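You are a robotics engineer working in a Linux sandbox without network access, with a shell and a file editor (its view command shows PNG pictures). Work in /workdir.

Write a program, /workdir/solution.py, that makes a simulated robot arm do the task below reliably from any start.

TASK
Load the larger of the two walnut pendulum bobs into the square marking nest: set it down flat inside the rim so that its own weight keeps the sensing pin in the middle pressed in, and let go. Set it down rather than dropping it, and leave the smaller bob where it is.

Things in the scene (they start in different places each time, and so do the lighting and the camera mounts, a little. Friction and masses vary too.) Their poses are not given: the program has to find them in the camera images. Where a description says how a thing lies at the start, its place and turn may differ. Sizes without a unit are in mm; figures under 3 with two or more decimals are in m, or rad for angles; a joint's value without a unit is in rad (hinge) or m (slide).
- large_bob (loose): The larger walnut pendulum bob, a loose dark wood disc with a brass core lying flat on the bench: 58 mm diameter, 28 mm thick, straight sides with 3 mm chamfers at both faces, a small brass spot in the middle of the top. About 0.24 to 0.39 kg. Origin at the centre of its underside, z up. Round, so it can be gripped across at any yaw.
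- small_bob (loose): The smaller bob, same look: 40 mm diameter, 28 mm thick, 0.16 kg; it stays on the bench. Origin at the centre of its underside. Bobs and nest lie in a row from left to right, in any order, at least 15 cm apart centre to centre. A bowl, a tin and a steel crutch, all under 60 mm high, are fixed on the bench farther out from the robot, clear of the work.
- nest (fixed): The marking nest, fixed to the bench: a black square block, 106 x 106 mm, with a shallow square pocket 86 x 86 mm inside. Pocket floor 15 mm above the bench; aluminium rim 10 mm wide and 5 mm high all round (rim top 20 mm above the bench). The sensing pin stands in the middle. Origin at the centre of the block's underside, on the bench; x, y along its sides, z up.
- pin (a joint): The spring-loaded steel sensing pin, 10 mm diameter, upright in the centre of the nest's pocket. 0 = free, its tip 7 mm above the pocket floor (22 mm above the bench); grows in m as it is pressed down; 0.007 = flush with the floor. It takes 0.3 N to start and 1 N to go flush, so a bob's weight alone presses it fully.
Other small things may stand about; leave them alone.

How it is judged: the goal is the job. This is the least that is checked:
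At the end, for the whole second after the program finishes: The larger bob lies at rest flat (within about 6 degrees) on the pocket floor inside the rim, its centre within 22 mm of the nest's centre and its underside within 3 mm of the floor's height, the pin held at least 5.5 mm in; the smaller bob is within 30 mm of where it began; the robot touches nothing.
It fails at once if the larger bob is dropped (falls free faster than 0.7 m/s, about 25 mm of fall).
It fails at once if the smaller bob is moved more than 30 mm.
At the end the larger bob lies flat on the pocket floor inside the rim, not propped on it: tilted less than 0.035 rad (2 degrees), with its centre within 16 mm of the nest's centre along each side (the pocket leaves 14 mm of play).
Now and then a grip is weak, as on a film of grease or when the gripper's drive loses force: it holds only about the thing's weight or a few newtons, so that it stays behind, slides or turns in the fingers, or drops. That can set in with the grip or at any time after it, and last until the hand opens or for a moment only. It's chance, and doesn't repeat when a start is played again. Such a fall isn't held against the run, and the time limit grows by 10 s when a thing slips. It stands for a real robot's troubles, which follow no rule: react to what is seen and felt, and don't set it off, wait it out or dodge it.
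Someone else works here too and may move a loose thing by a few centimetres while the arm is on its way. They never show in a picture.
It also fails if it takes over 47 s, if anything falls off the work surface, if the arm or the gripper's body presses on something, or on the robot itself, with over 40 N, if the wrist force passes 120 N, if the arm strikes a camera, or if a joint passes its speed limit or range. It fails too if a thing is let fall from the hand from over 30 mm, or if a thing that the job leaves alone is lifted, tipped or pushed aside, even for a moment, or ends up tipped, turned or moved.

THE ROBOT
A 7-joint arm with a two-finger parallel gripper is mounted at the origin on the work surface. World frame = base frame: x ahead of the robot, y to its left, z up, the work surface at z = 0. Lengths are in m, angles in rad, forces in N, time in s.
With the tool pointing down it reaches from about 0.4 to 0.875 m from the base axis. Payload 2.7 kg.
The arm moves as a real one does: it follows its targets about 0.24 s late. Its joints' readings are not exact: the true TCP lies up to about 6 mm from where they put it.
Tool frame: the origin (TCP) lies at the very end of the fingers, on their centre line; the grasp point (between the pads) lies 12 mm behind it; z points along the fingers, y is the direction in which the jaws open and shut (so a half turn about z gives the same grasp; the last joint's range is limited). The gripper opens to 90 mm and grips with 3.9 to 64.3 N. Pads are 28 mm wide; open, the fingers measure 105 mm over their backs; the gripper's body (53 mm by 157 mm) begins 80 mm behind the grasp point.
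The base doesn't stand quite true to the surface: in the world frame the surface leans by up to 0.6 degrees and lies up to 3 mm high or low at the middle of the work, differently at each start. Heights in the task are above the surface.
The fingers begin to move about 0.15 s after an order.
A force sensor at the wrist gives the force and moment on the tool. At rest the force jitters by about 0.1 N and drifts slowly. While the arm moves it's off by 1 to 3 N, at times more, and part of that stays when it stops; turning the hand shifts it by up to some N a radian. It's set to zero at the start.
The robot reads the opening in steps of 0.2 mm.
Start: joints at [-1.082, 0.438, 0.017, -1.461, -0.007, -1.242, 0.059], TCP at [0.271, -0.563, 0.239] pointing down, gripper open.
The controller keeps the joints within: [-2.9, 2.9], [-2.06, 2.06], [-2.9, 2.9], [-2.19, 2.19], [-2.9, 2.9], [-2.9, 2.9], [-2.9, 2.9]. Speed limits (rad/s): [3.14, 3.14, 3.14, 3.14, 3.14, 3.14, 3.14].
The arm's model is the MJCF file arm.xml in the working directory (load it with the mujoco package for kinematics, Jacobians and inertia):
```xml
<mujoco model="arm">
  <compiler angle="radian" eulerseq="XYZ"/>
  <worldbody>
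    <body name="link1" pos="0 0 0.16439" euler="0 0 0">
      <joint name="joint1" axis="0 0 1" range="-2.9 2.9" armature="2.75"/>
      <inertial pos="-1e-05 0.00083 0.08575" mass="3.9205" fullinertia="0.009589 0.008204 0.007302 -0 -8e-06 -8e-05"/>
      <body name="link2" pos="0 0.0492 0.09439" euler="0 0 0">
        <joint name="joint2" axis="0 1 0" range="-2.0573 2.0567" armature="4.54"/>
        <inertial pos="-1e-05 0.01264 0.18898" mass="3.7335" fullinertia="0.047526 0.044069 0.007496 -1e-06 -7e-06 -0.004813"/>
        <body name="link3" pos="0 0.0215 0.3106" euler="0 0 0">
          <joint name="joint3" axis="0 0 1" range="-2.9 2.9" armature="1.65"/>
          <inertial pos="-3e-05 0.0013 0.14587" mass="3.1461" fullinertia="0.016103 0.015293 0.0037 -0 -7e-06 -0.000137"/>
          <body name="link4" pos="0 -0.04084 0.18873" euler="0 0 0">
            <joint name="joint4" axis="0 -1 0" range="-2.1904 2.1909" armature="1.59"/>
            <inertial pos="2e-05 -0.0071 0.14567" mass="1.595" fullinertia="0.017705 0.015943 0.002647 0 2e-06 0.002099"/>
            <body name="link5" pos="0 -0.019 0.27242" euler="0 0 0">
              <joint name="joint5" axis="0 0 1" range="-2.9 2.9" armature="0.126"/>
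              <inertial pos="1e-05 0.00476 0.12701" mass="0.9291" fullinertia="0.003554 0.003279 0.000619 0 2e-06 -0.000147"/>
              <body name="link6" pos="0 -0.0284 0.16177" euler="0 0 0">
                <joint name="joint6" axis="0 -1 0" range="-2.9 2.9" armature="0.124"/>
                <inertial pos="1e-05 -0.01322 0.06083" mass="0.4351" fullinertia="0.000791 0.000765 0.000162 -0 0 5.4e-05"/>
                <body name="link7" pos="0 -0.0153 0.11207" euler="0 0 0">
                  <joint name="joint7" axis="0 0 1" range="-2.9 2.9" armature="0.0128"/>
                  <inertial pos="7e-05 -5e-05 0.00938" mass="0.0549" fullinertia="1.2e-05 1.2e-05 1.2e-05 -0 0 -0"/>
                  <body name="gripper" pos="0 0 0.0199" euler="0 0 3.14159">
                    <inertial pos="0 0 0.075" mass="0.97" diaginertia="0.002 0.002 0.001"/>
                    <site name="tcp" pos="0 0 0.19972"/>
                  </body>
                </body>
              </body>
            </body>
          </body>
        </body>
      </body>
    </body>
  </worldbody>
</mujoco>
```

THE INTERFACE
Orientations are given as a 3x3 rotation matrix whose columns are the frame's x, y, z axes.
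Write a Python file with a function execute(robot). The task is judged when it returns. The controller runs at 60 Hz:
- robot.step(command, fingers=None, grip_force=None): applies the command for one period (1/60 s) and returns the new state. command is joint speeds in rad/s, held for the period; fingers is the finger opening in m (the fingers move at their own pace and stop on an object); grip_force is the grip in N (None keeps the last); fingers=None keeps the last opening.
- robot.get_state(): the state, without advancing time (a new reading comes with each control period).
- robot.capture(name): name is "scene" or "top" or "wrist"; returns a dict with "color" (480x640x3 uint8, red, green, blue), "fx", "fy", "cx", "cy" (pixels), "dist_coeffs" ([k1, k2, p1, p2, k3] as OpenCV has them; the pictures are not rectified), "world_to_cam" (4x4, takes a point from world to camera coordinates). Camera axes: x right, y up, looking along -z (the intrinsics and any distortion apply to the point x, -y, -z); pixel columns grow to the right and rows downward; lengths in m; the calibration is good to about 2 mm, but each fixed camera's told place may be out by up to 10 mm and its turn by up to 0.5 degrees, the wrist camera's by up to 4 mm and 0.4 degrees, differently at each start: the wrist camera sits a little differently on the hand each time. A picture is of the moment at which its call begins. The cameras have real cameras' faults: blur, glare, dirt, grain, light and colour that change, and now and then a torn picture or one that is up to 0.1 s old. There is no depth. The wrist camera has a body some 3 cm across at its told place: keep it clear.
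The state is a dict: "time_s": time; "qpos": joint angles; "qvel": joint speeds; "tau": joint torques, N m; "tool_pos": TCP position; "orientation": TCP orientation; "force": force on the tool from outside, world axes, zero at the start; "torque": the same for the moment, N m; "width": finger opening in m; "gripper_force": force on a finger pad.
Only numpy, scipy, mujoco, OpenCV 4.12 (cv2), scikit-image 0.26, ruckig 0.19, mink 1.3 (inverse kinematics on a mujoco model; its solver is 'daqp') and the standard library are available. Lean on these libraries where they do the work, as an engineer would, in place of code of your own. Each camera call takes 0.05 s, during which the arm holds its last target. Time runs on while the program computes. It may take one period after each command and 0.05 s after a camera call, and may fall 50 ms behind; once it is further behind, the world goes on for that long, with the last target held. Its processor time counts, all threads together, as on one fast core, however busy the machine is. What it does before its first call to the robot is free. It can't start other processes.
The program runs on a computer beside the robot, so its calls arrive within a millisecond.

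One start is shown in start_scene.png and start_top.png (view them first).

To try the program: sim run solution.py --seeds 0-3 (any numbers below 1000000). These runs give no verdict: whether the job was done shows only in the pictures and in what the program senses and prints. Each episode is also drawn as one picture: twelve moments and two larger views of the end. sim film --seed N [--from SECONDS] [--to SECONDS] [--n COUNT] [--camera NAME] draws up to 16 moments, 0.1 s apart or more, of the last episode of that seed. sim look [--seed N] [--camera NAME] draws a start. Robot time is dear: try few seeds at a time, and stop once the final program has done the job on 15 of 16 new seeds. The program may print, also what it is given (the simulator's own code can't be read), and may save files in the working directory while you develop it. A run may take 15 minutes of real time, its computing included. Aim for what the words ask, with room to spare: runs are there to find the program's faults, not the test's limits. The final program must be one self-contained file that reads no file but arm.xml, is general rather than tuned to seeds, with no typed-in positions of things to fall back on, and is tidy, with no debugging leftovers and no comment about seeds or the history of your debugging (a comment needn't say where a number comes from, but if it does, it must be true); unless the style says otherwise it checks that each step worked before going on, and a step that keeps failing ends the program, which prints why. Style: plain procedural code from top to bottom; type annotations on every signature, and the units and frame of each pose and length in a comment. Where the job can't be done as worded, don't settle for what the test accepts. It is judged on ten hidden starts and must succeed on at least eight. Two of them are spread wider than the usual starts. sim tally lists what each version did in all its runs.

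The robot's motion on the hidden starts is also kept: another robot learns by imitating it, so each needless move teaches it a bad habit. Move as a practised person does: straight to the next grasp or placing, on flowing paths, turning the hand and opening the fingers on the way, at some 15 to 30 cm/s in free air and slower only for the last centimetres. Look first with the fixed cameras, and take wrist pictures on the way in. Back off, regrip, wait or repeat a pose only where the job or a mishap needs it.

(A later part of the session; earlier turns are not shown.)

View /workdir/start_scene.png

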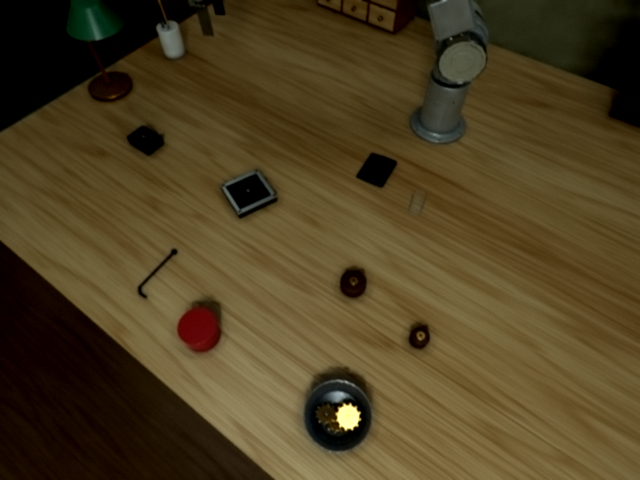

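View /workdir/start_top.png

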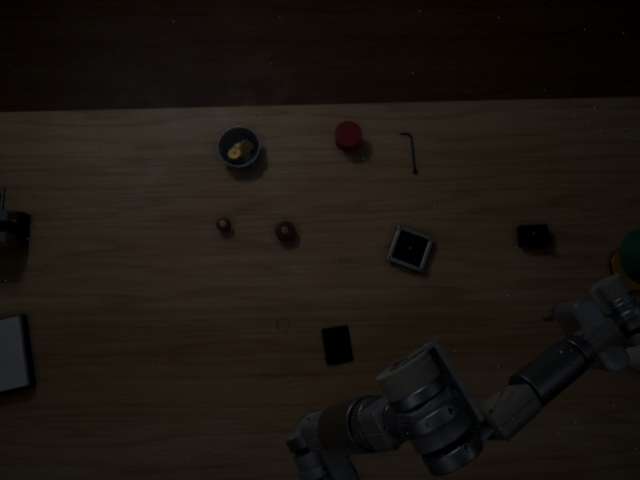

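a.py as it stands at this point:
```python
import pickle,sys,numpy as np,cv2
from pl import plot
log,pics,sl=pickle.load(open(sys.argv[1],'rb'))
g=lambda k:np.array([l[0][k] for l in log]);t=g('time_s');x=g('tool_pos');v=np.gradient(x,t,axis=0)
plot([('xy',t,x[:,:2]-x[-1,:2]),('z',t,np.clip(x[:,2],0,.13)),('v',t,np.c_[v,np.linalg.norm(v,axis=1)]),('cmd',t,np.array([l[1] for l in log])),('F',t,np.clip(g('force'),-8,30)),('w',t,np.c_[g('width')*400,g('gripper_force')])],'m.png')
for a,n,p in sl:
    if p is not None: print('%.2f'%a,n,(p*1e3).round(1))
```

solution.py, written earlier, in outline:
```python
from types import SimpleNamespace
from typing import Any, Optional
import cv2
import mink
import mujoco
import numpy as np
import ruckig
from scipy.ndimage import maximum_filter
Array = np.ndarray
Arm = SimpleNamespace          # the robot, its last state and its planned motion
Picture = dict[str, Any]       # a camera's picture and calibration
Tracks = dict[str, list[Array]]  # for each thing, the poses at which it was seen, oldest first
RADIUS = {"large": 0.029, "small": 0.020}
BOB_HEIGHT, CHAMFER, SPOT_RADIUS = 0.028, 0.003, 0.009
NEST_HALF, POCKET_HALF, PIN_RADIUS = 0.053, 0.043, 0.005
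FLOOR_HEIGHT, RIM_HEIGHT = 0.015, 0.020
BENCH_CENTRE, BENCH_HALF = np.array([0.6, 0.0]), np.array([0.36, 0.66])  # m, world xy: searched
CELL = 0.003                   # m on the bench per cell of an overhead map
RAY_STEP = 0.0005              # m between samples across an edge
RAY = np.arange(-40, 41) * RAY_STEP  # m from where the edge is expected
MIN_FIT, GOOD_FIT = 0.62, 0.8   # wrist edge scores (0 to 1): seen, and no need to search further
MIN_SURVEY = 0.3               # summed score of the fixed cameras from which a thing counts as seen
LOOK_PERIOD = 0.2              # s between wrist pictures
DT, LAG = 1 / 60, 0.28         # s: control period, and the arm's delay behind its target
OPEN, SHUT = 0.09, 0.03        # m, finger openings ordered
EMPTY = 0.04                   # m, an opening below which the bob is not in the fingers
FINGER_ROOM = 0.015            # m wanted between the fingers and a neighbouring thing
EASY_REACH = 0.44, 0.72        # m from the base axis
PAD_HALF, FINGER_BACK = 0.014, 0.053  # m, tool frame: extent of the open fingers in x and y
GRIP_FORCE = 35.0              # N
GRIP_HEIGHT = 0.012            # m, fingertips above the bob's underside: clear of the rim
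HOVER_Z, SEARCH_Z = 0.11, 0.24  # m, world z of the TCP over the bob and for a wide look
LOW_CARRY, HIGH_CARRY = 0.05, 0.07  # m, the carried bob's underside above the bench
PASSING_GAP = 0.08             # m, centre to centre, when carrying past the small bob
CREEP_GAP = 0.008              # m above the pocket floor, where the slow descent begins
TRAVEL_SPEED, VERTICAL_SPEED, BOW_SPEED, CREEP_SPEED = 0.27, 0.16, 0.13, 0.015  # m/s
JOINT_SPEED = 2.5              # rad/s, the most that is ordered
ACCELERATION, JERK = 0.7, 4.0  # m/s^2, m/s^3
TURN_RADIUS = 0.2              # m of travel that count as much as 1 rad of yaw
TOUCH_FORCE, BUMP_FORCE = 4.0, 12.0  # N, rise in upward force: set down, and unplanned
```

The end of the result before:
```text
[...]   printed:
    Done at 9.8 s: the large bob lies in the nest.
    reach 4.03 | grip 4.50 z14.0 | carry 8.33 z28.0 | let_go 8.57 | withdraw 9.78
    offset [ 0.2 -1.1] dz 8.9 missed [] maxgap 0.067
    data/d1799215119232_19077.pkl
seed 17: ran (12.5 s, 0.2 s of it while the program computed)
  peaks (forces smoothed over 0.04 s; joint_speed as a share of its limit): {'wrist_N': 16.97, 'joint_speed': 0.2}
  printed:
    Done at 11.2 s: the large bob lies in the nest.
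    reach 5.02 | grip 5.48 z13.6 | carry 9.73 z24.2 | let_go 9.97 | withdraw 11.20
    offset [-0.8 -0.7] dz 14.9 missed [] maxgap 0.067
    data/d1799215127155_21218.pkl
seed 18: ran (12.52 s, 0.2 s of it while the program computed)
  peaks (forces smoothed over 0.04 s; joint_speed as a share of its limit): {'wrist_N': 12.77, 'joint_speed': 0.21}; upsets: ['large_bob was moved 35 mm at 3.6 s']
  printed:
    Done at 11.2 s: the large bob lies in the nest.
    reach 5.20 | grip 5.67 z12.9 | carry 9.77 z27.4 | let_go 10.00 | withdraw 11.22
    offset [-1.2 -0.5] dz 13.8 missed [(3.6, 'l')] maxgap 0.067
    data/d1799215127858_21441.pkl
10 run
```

```bash
cd /workdir; python a.py data/d1799215106341_16505.pkl; cp m.png m10.png; echo; python a.py data/d1799215108661_16504.pkl; echo;  python a.py data/d1799215117979_18754.pkl >/dev/null; cp m.png m15.png;python a.py data/d1799215120976_18709.pkl >/dev/null; cp m.png m13.png
cat > w.py <<'E'
import pickle,sys,numpy as np,cv2
ims=[]
for f in sys.argv[1:]:
    log,pics,sl=pickle.load(open(f,'rb'))
    r=[]
    for s,p,n in pics[-8:]:
        im=cv2.resize(p['color'],(480,360));cv2.putText(im,'%.2f'%s['time_s'],(5,20),0,.7,(255,255,0),2);r.append(im)
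    ims+=r
cv2.imwrite('m2.png',np.vstack([np.hstack(ims[i:i+4]) for i in range(0,len(ims),4)])[...,::-1])
E
python w.py data/d1799215106341_16505.pkl data/d1799215108661_16504.pkl
```

View /workdir/m2.png

View /workdir/m13.png

View /workdir/m15.png

```text
2.10 large [ 486.4 -110.7   -5.6    0. ]
2.37 large [ 484.5 -111.5   -7.5    0. ]
2.37 small [ 584.6 -291.7   -4.2    0. ]
2.63 large [ 482.9 -113.3   -8.1    0. ]
2.63 small [ 583.2 -296.   -11.4    0. ]
2.90 large [ 482.6 -114.4   -6.7    0. ]
3.17 large [ 482.3 -115.    -5.6    0. ]
5.57 nest [ 467.5  269.     7.9 1158.9]
5.83 nest [ 465.8  272.7    2.6 1149.7]
6.10 nest [4.6450e+02 2.7300e+02 1.0000e+00 1.1518e+03]
7.88 nest [ 464.3  272.8    2.6 1152.4]
7.88 large [472.3 273.   15.4   0. ]
8.15 nest [ 464.1  273.1    2.4 1148.3]
8.15 large [472.3 273.5  15.5   0. ]
8.40 nest [ 463.9  273.3    1.2 1149.4]
8.40 large [471.5 273.7  13.7   0. ]

2.99 large [571.  117.4  -5.7   0. ]
3.26 large [551.6 104.3  -2.9   0. ]
3.52 large [551.3 103.9  -2.8   0. ]
3.79 nest [495.3 314.1  -1.7 332.3]
3.79 large [550.7 103.9  -3.7   0. ]
4.06 large [550.4 103.7  -4.2   0. ]
4.33 large [550.7 103.6  -2.6   0. ]
6.06 nest [494.9 311.7   1.  348.1]
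6.33 nest [495.3 312.6   3.4 341.4]
6.59 nest [493.6 313.9  -3.  335.4]
8.22 nest [493.9 314.1   2.6 334.7]
8.22 large [497.6 311.8   8.4   0. ]
8.49 nest [493.3 313.9  -2.7 330.9]
8.49 large [497.6 312.    8.3   0. ]
8.76 nest [493.4 314.   -2.1 331.8]
8.76 large [497.4 312.3   7.3   0. ]
```

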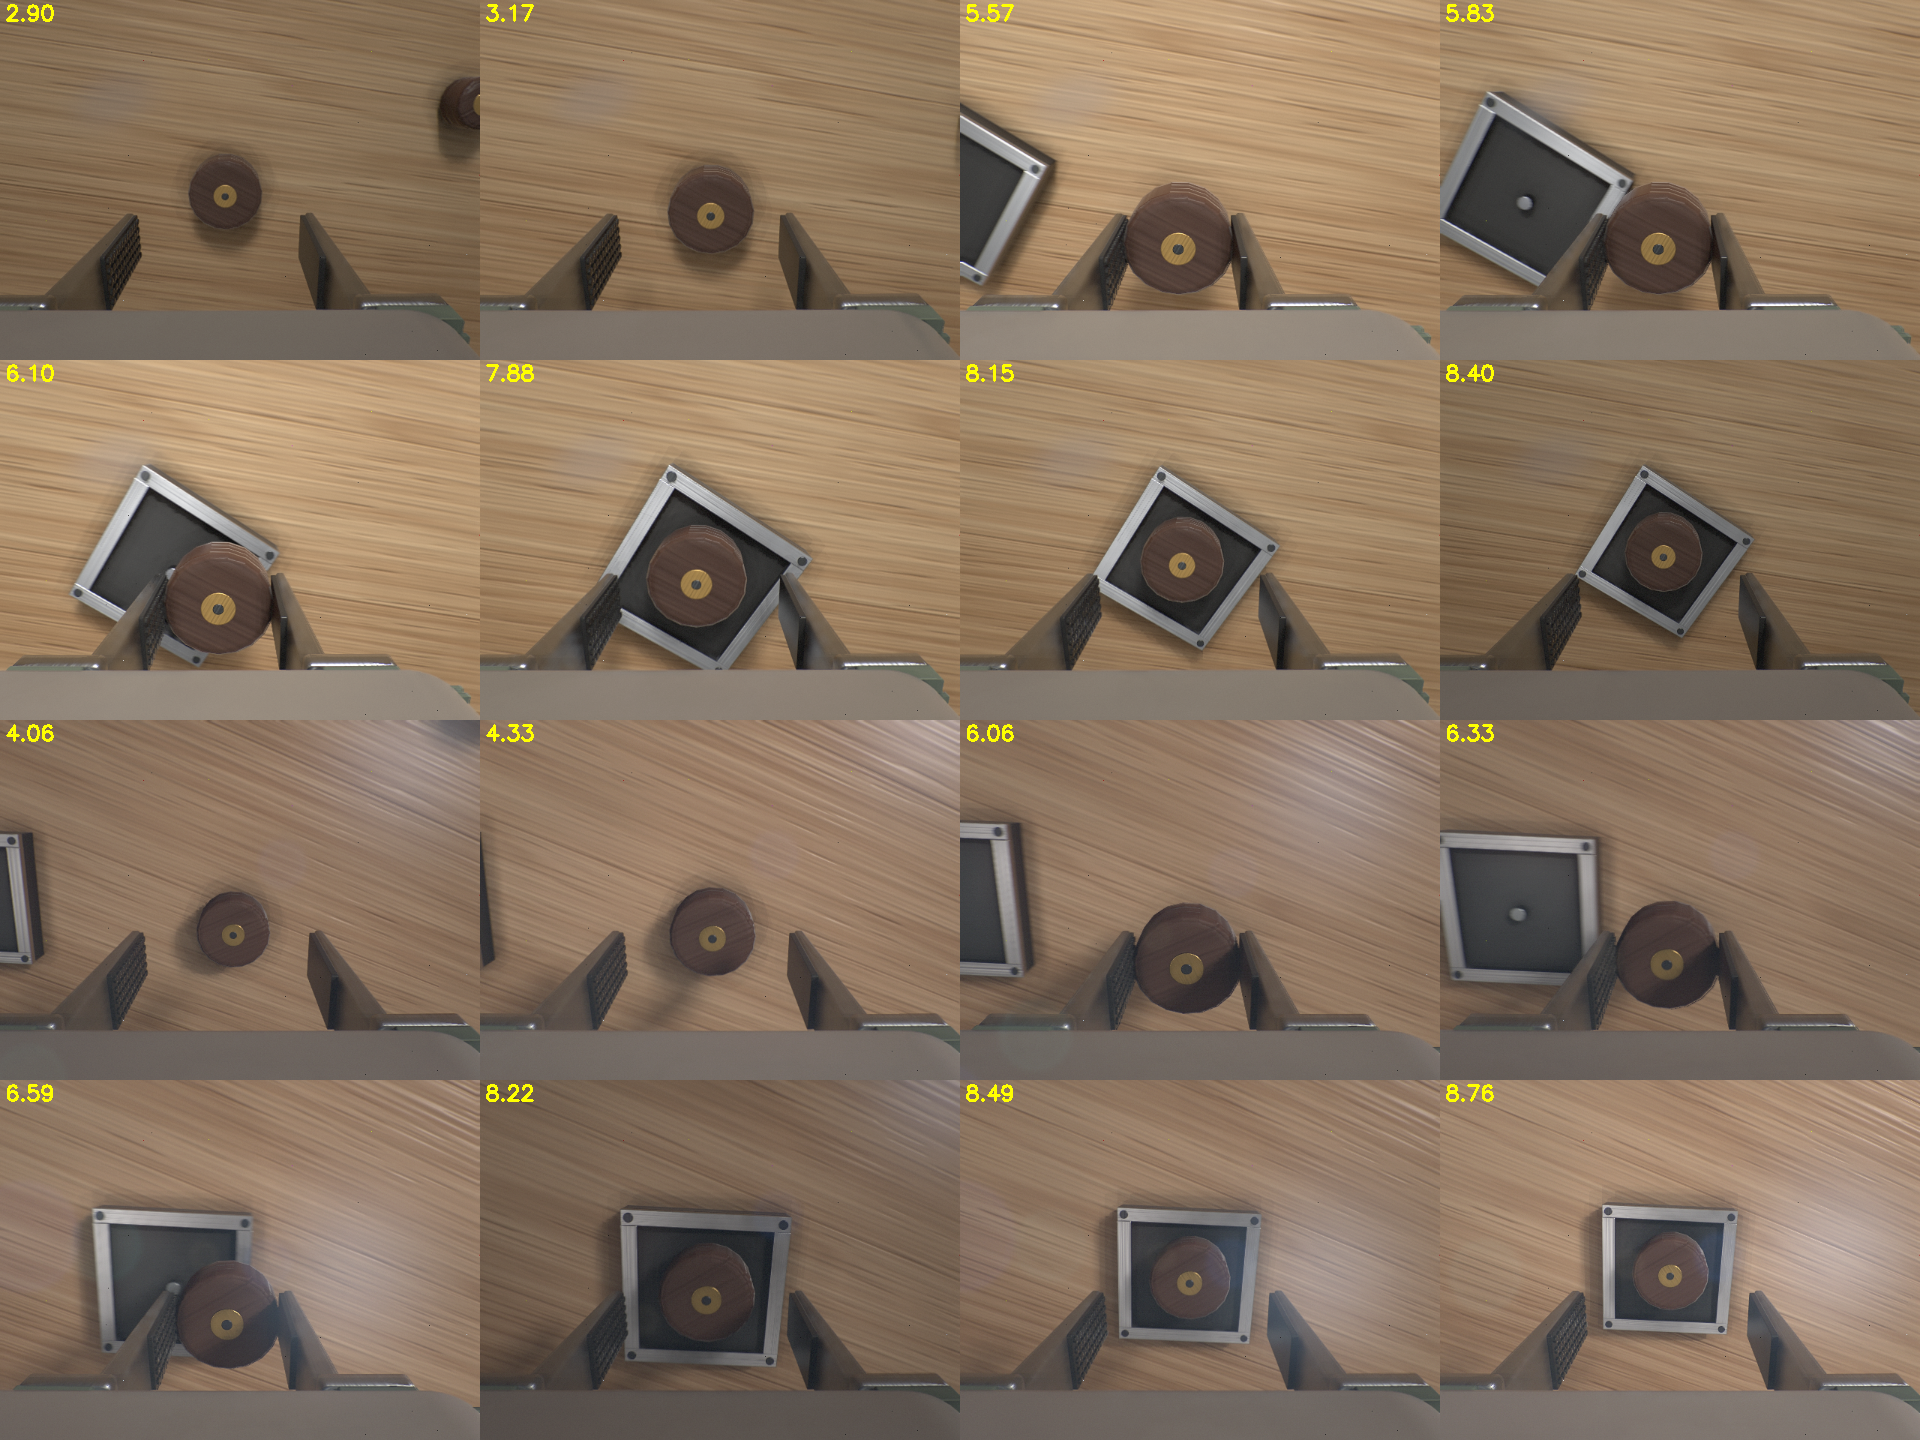

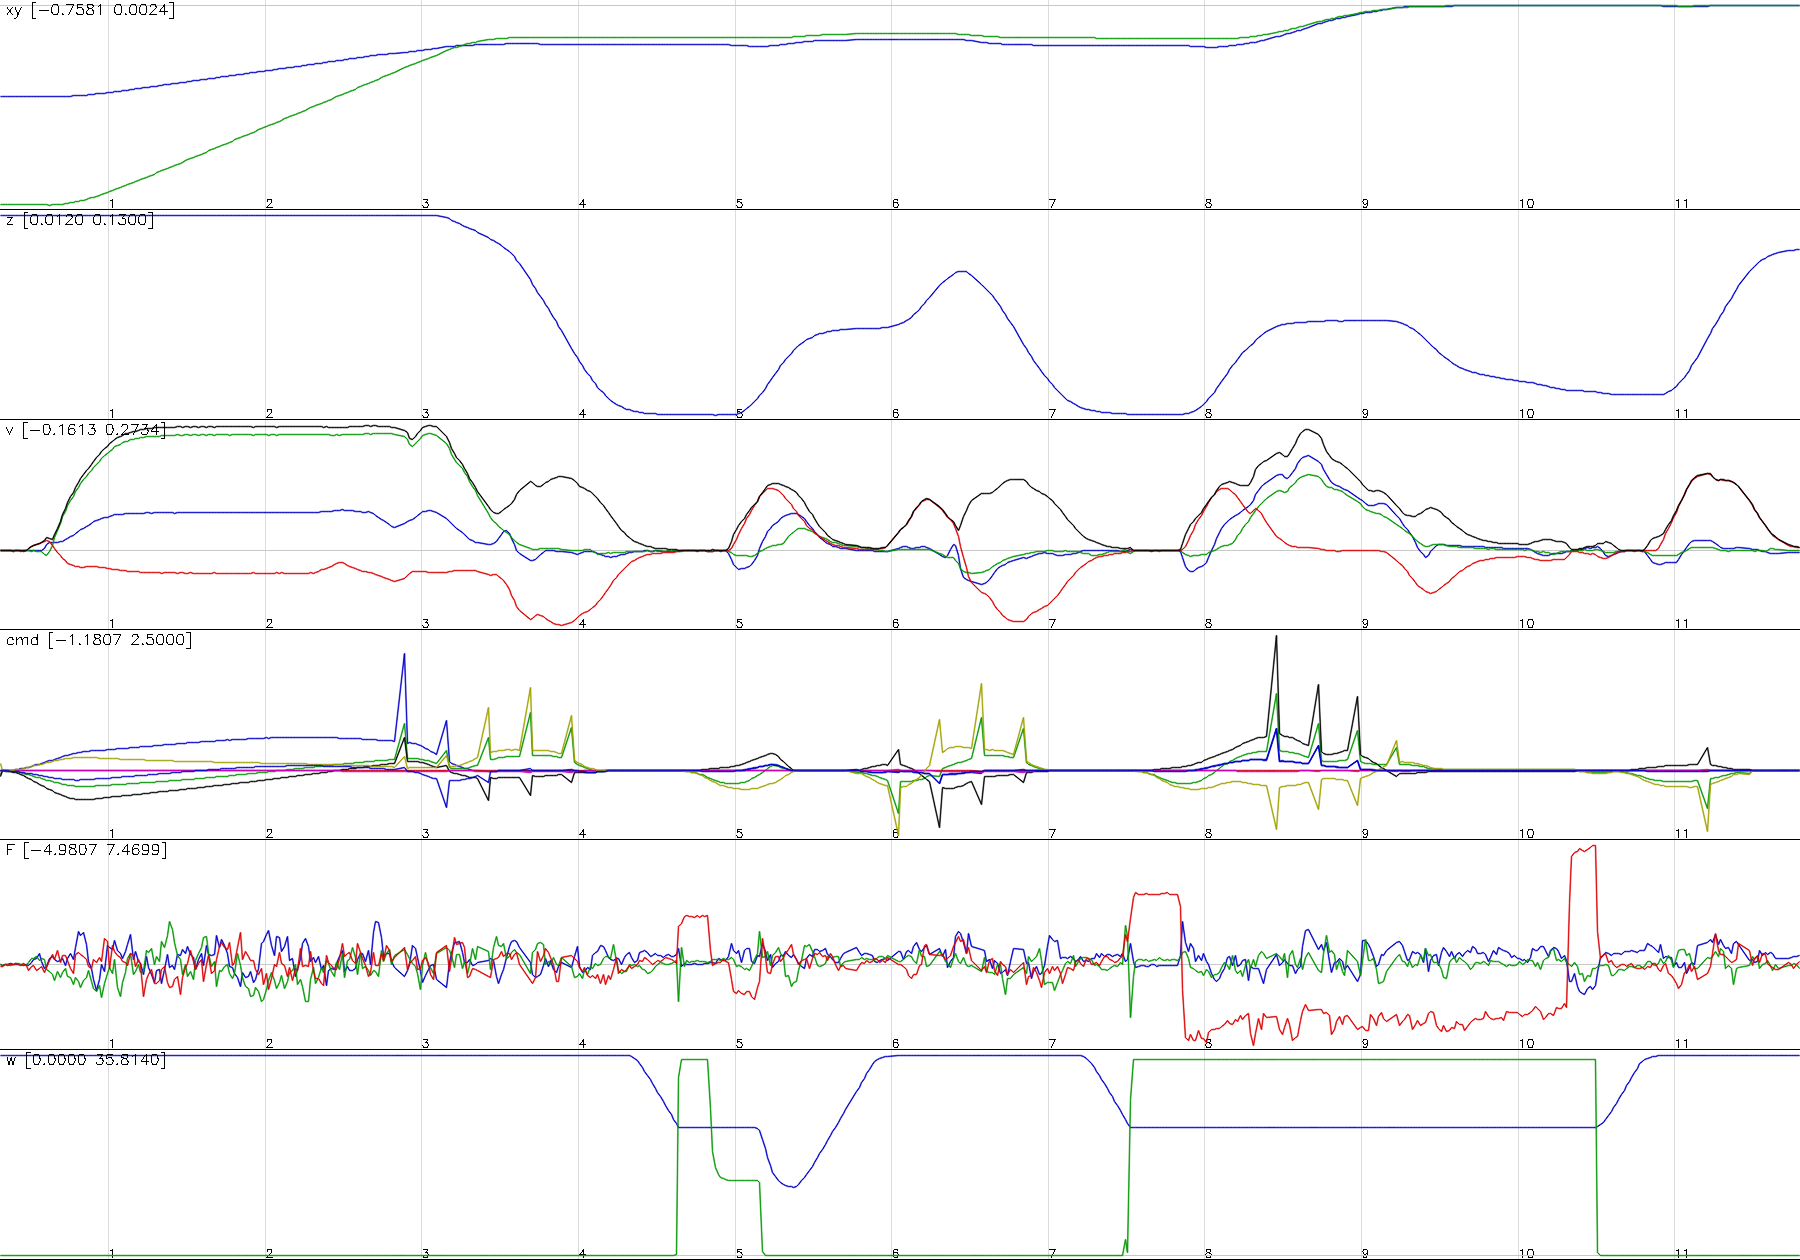

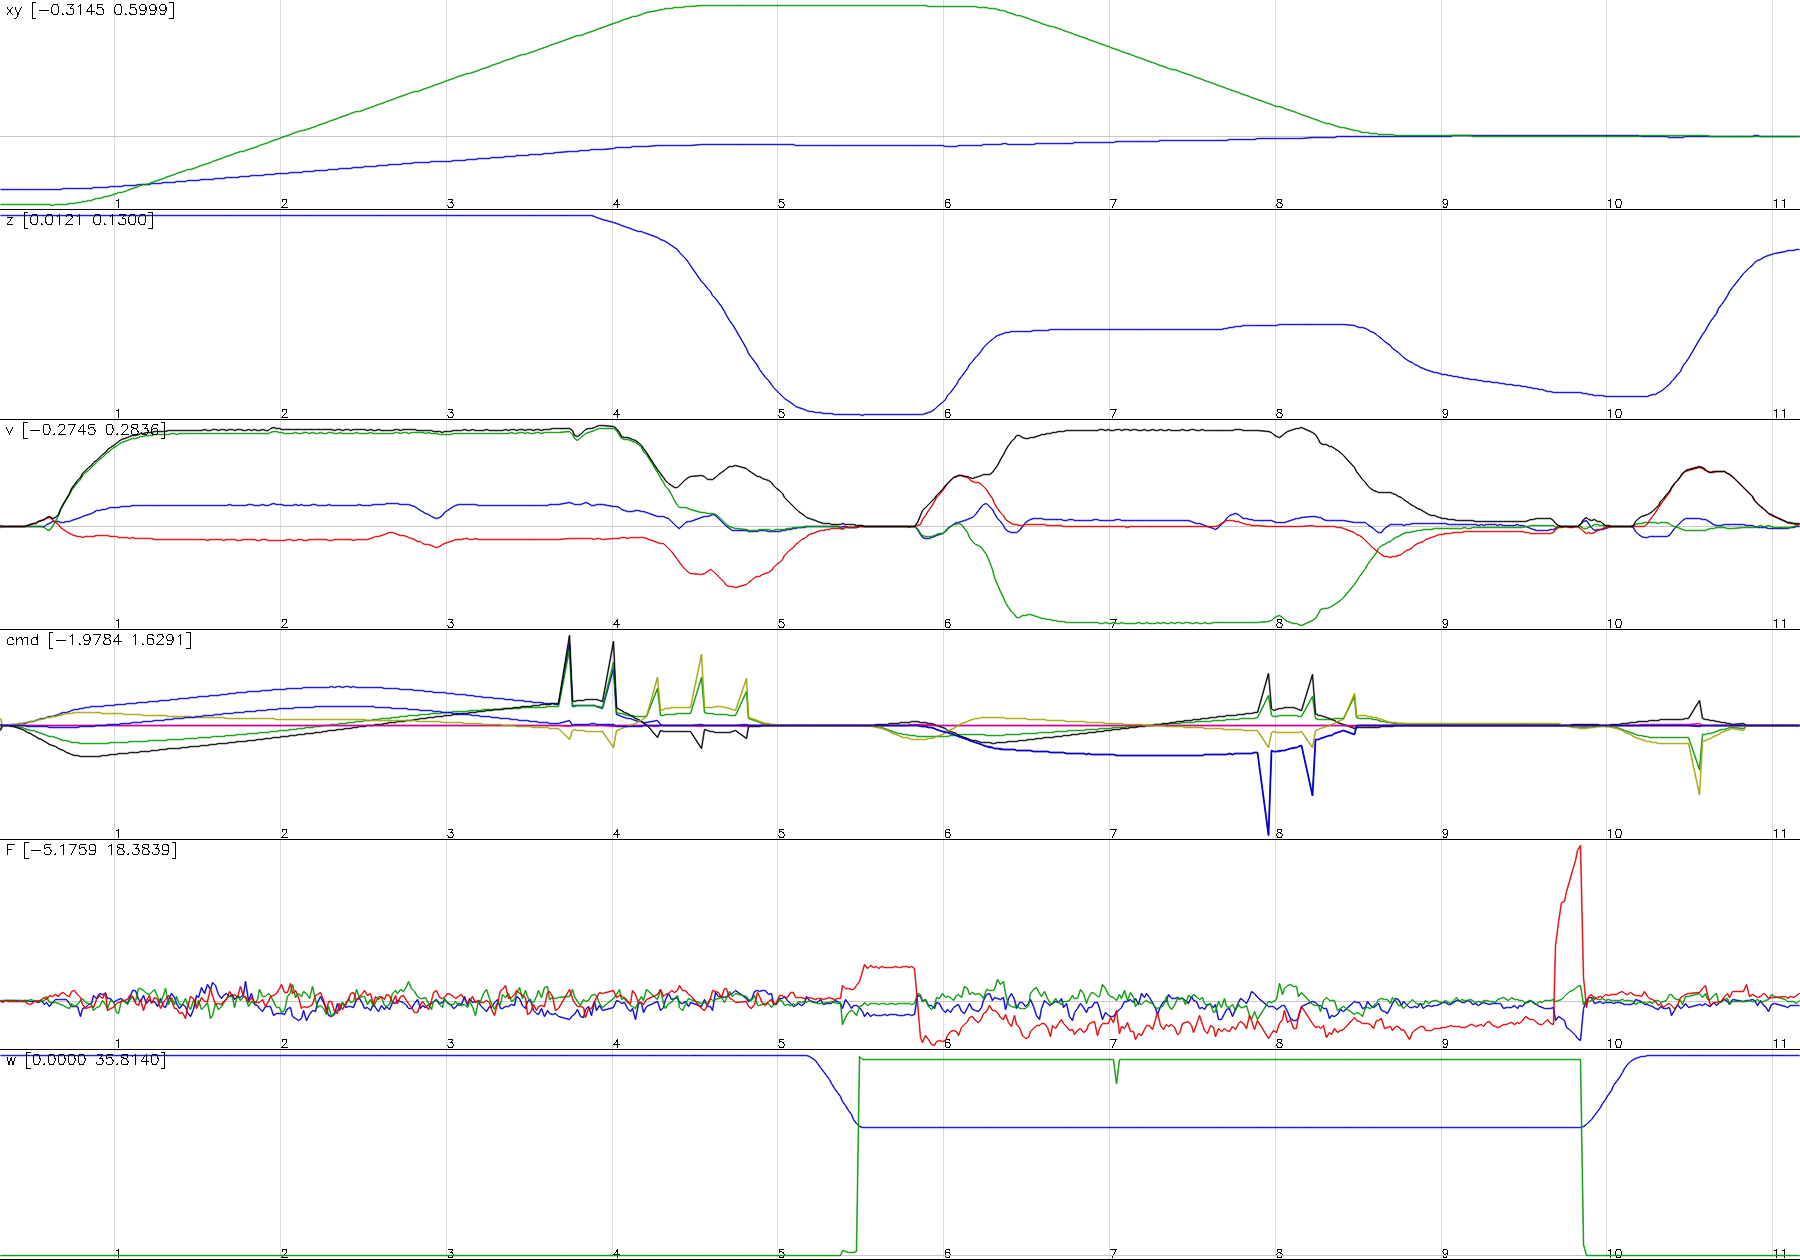

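```bash
cd /workdir; cat > off.py <<'E'
import pickle,glob,sys
from solution import *
np.set_printoptions(precision=1,suppress=True,linewidth=200)
m=mujoco.MjModel.from_xml_path('arm.xml');d=mujoco.MjData(m)
def fk(q): d.qpos[:]=q;mujoco.mj_kinematics(m,d);return d.site_xpos[0].copy()
for f in sorted(glob.glob('data/d*.pkl'))[int(sys.argv[1]):]:
    log,pics,sl=pickle.load(open(f,'rb'))
    q=pics[0][0]['qpos']+np.cumsum([l[1] for l in log],0)*DT
    gf=np.array([l[0]['gripper_force'] for l in log]);i=np.nonzero(gf>10)[0][-1]
    s=log[i][0];bob=np.median([p for t,n,p in sl if n=='large' and p is not None][-3:],0);nest=np.median([p for t,n,p in sl if n=='nest' and p is not None][-3:],0)
    H=[]
    for st,p,n in pics:
        if st['width']<.06:
            p=develop(p);blank_hand(p,st);qq,b=fine_fit(p,'large',np.r_[st['tool_pos']-[0,0,.016],0]);H.append((b[:3]-st['tool_pos'])*1e3)
    print(f[-12:],'tcp-goal',(s['tool_pos']-fk(q[i-15]))*1e3,'tilt',s['orientation'][:2,2]*57.3,'bob-tcp',(bob[:3]-s['tool_pos'])*1e3,'hold',np.median(H,0),'bob-nest',(bob-nest)[:3]*1e3)
E
python off.py 0
```

```text
44_11330.pkl tcp-goal [ 0.8 -0.6  3.1] tilt [ 0.1 -0. ] bob-tcp [  0.5   0.3 -10.5] hold [ -1.4   0.3 -15.3] bob-nest [ 1.5 -0.1 14.3]
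49_11331.pkl tcp-goal [ 3.2 -0.8  4.1] tilt [ 0.3 -0.1] bob-tcp [ -0.4   0.6 -14. ] hold [ -1.   -0.3 -15.1] bob-nest [ 3.   0.2 12. ]
74_11329.pkl tcp-goal [ 2.1 -1.   3.7] tilt [ 0.3 -0.1] bob-tcp [  0.8  -0.7 -11.5] hold [ -1.4  -0.5 -13.3] bob-nest [ 3.7  1.  13.8]
74_11332.pkl tcp-goal [1.  0.3 2.8] tilt [0.1 0.1] bob-tcp [ -1.4   2.7 -10.4] hold [ -3.5   2.7 -15.9] bob-nest [ 0.5  0.6 12.6]
96_16507.pkl tcp-goal [1.1 0.8 3.3] tilt [0.1 0.1] bob-tcp [-0.5  0.7 -8.3] hold [ -1.9  -0.5 -11.8] bob-nest [ 4.8  0.4 14.3]
41_16505.pkl tcp-goal [1.9 0.7 3.4] tilt [0.2 0.1] bob-tcp [ -1.2   2.6 -10.4] hold [ -4.3   2.1 -17.4] bob-nest [ 8.2  0.4 13. ]
49_16506.pkl tcp-goal [ 2.4 -1.1  4. ] tilt [ 0.3 -0.1] bob-tcp [  0.5  -1.5 -14.2] hold [ -0.6  -1.3 -16.6] bob-nest [ 3.4  2.  13.3]
61_16504.pkl tcp-goal [2.4 0.6 3.8] tilt [0.2 0.1] bob-tcp [ -2.7  -3.1 -23.2] hold [ -2.5  -2.8 -21.7] bob-nest [ 4.2 -2.  10.5]
78_18751.pkl tcp-goal [ 0.9 -0.1  3.1] tilt [0.1 0. ] bob-tcp [ -0.1  -0.7 -10.5] hold [ -1.4  -1.7 -14.4] bob-nest [ 0.6  0.9 15.8]
79_18754.pkl tcp-goal [ 1.7 -0.7  3.2] tilt [ 0.2 -0. ] bob-tcp [ -1.1   3.6 -18.3] hold [ -1.6   3.6 -18.5] bob-nest [1.3 1.1 7.5]
32_19077.pkl tcp-goal [1.1 0.3 3. ] tilt [0.1 0.1] bob-tcp [ -3.7  -0.9 -15.8] hold [ -3.3  -0.8 -14.8] bob-nest [1.1 0.  8.9]
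76_18709.pkl tcp-goal [2.2 0.3 3. ] tilt [0.3 0. ] bob-tcp [  0.2  -2.4 -12.9] hold [  0.1  -2.5 -14.1] bob-nest [ 1.6  0.2 10.7]
55_21218.pkl tcp-goal [ 0.5 -0.8  3. ] tilt [ 0.1 -0.1] bob-tcp [ 0.2  0.9 -8.8] hold [ -1.4   0.5 -11.6] bob-nest [ 0.6 -0.9 14.9]
58_21441.pkl tcp-goal [ 0.8 -0.9  3.2] tilt [ 0.1 -0.1] bob-tcp [ 0.7 -0.8 -9.8] hold [ -0.4  -0.8 -11.1] bob-nest [-0.1 -1.3 13.8]
```

```bash
cd /workdir; cat > rad.py <<'E'
import pickle,glob,sys
from solution import *
import solution as S
np.set_printoptions(precision=2,suppress=True,linewidth=200)
for f in sorted(glob.glob('data/d*.pkl')):
    log,pics,sl=pickle.load(open(f,'rb'))
    nz=np.median([p[2] for t,n,p in sl if n=='nest' and p is not None]);o={'bench':[],'nest':[]}
    for st,p,n in pics:
        b=[q for t,n,q in sl if n=='large' and q is not None and t==st['time_s']]
        if not b: continue
        b=b[0].copy();k='nest' if st['time_s']>log[-1][0]['time_s']-1.2 else 'bench'
        z=nz+.015*(k=='nest');p=develop(p);blank_hand(p,st)
        b[:3]+=(p['eye']-b[:3])*(z-b[2])/(p['eye'][2]-b[2])
        r=edge_rays(p,'large',b)
        if r is None: continue
        c=change_along(r.colours,r.pixel);e=np.where(r.polarity==0,np.linalg.norm(c,axis=-1),-c[...,1])[:,35:46];pk=RAY[35:46][e.argmax(1)]
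        o[k].append([pk[r.polarity[:,0]==0].mean()*1e3,pk[r.polarity[:,0]!=0].mean()*1e3])
    print('%.1f'%(nz*1e3),np.mean(o['bench'],0),np.mean(o['nest'],0))
E
python rad.py
```

```text
-0.8 [-0.53 -0.09] [ 0.01 -0.15]
-1.1 [-0.42 -0.13] [-0.11 -0.27]
-2.5 [-0.51  0.02] [-0.15 -0.19]
1.1 [-0.96 -0.15] [-0.25 -0.25]
2.6 [-0.65  0.02] [-0.28 -0.15]
2.5 [-0.77 -0.08] [-0.24 -0.21]
-1.9 [-0.94 -0.16] [-0.31 -0.16]
-1.7 [-0.25 -0.16] [-0.61 -0.42]
-0.9 [-0.68 -0.02] [0.08 0.04]
-0.6 [-0.06  0.02] [-0.75 -0.27]
3.0 [-0.09 -0.16] [-0.46 -0.49]
2.0 [-0.41 -0.  ] [-0.33 -0.24]
0.4 [0.01 0.17] [0.07 0.15]
4.0 [-0.52  0.05] [0.13 0.07]
```

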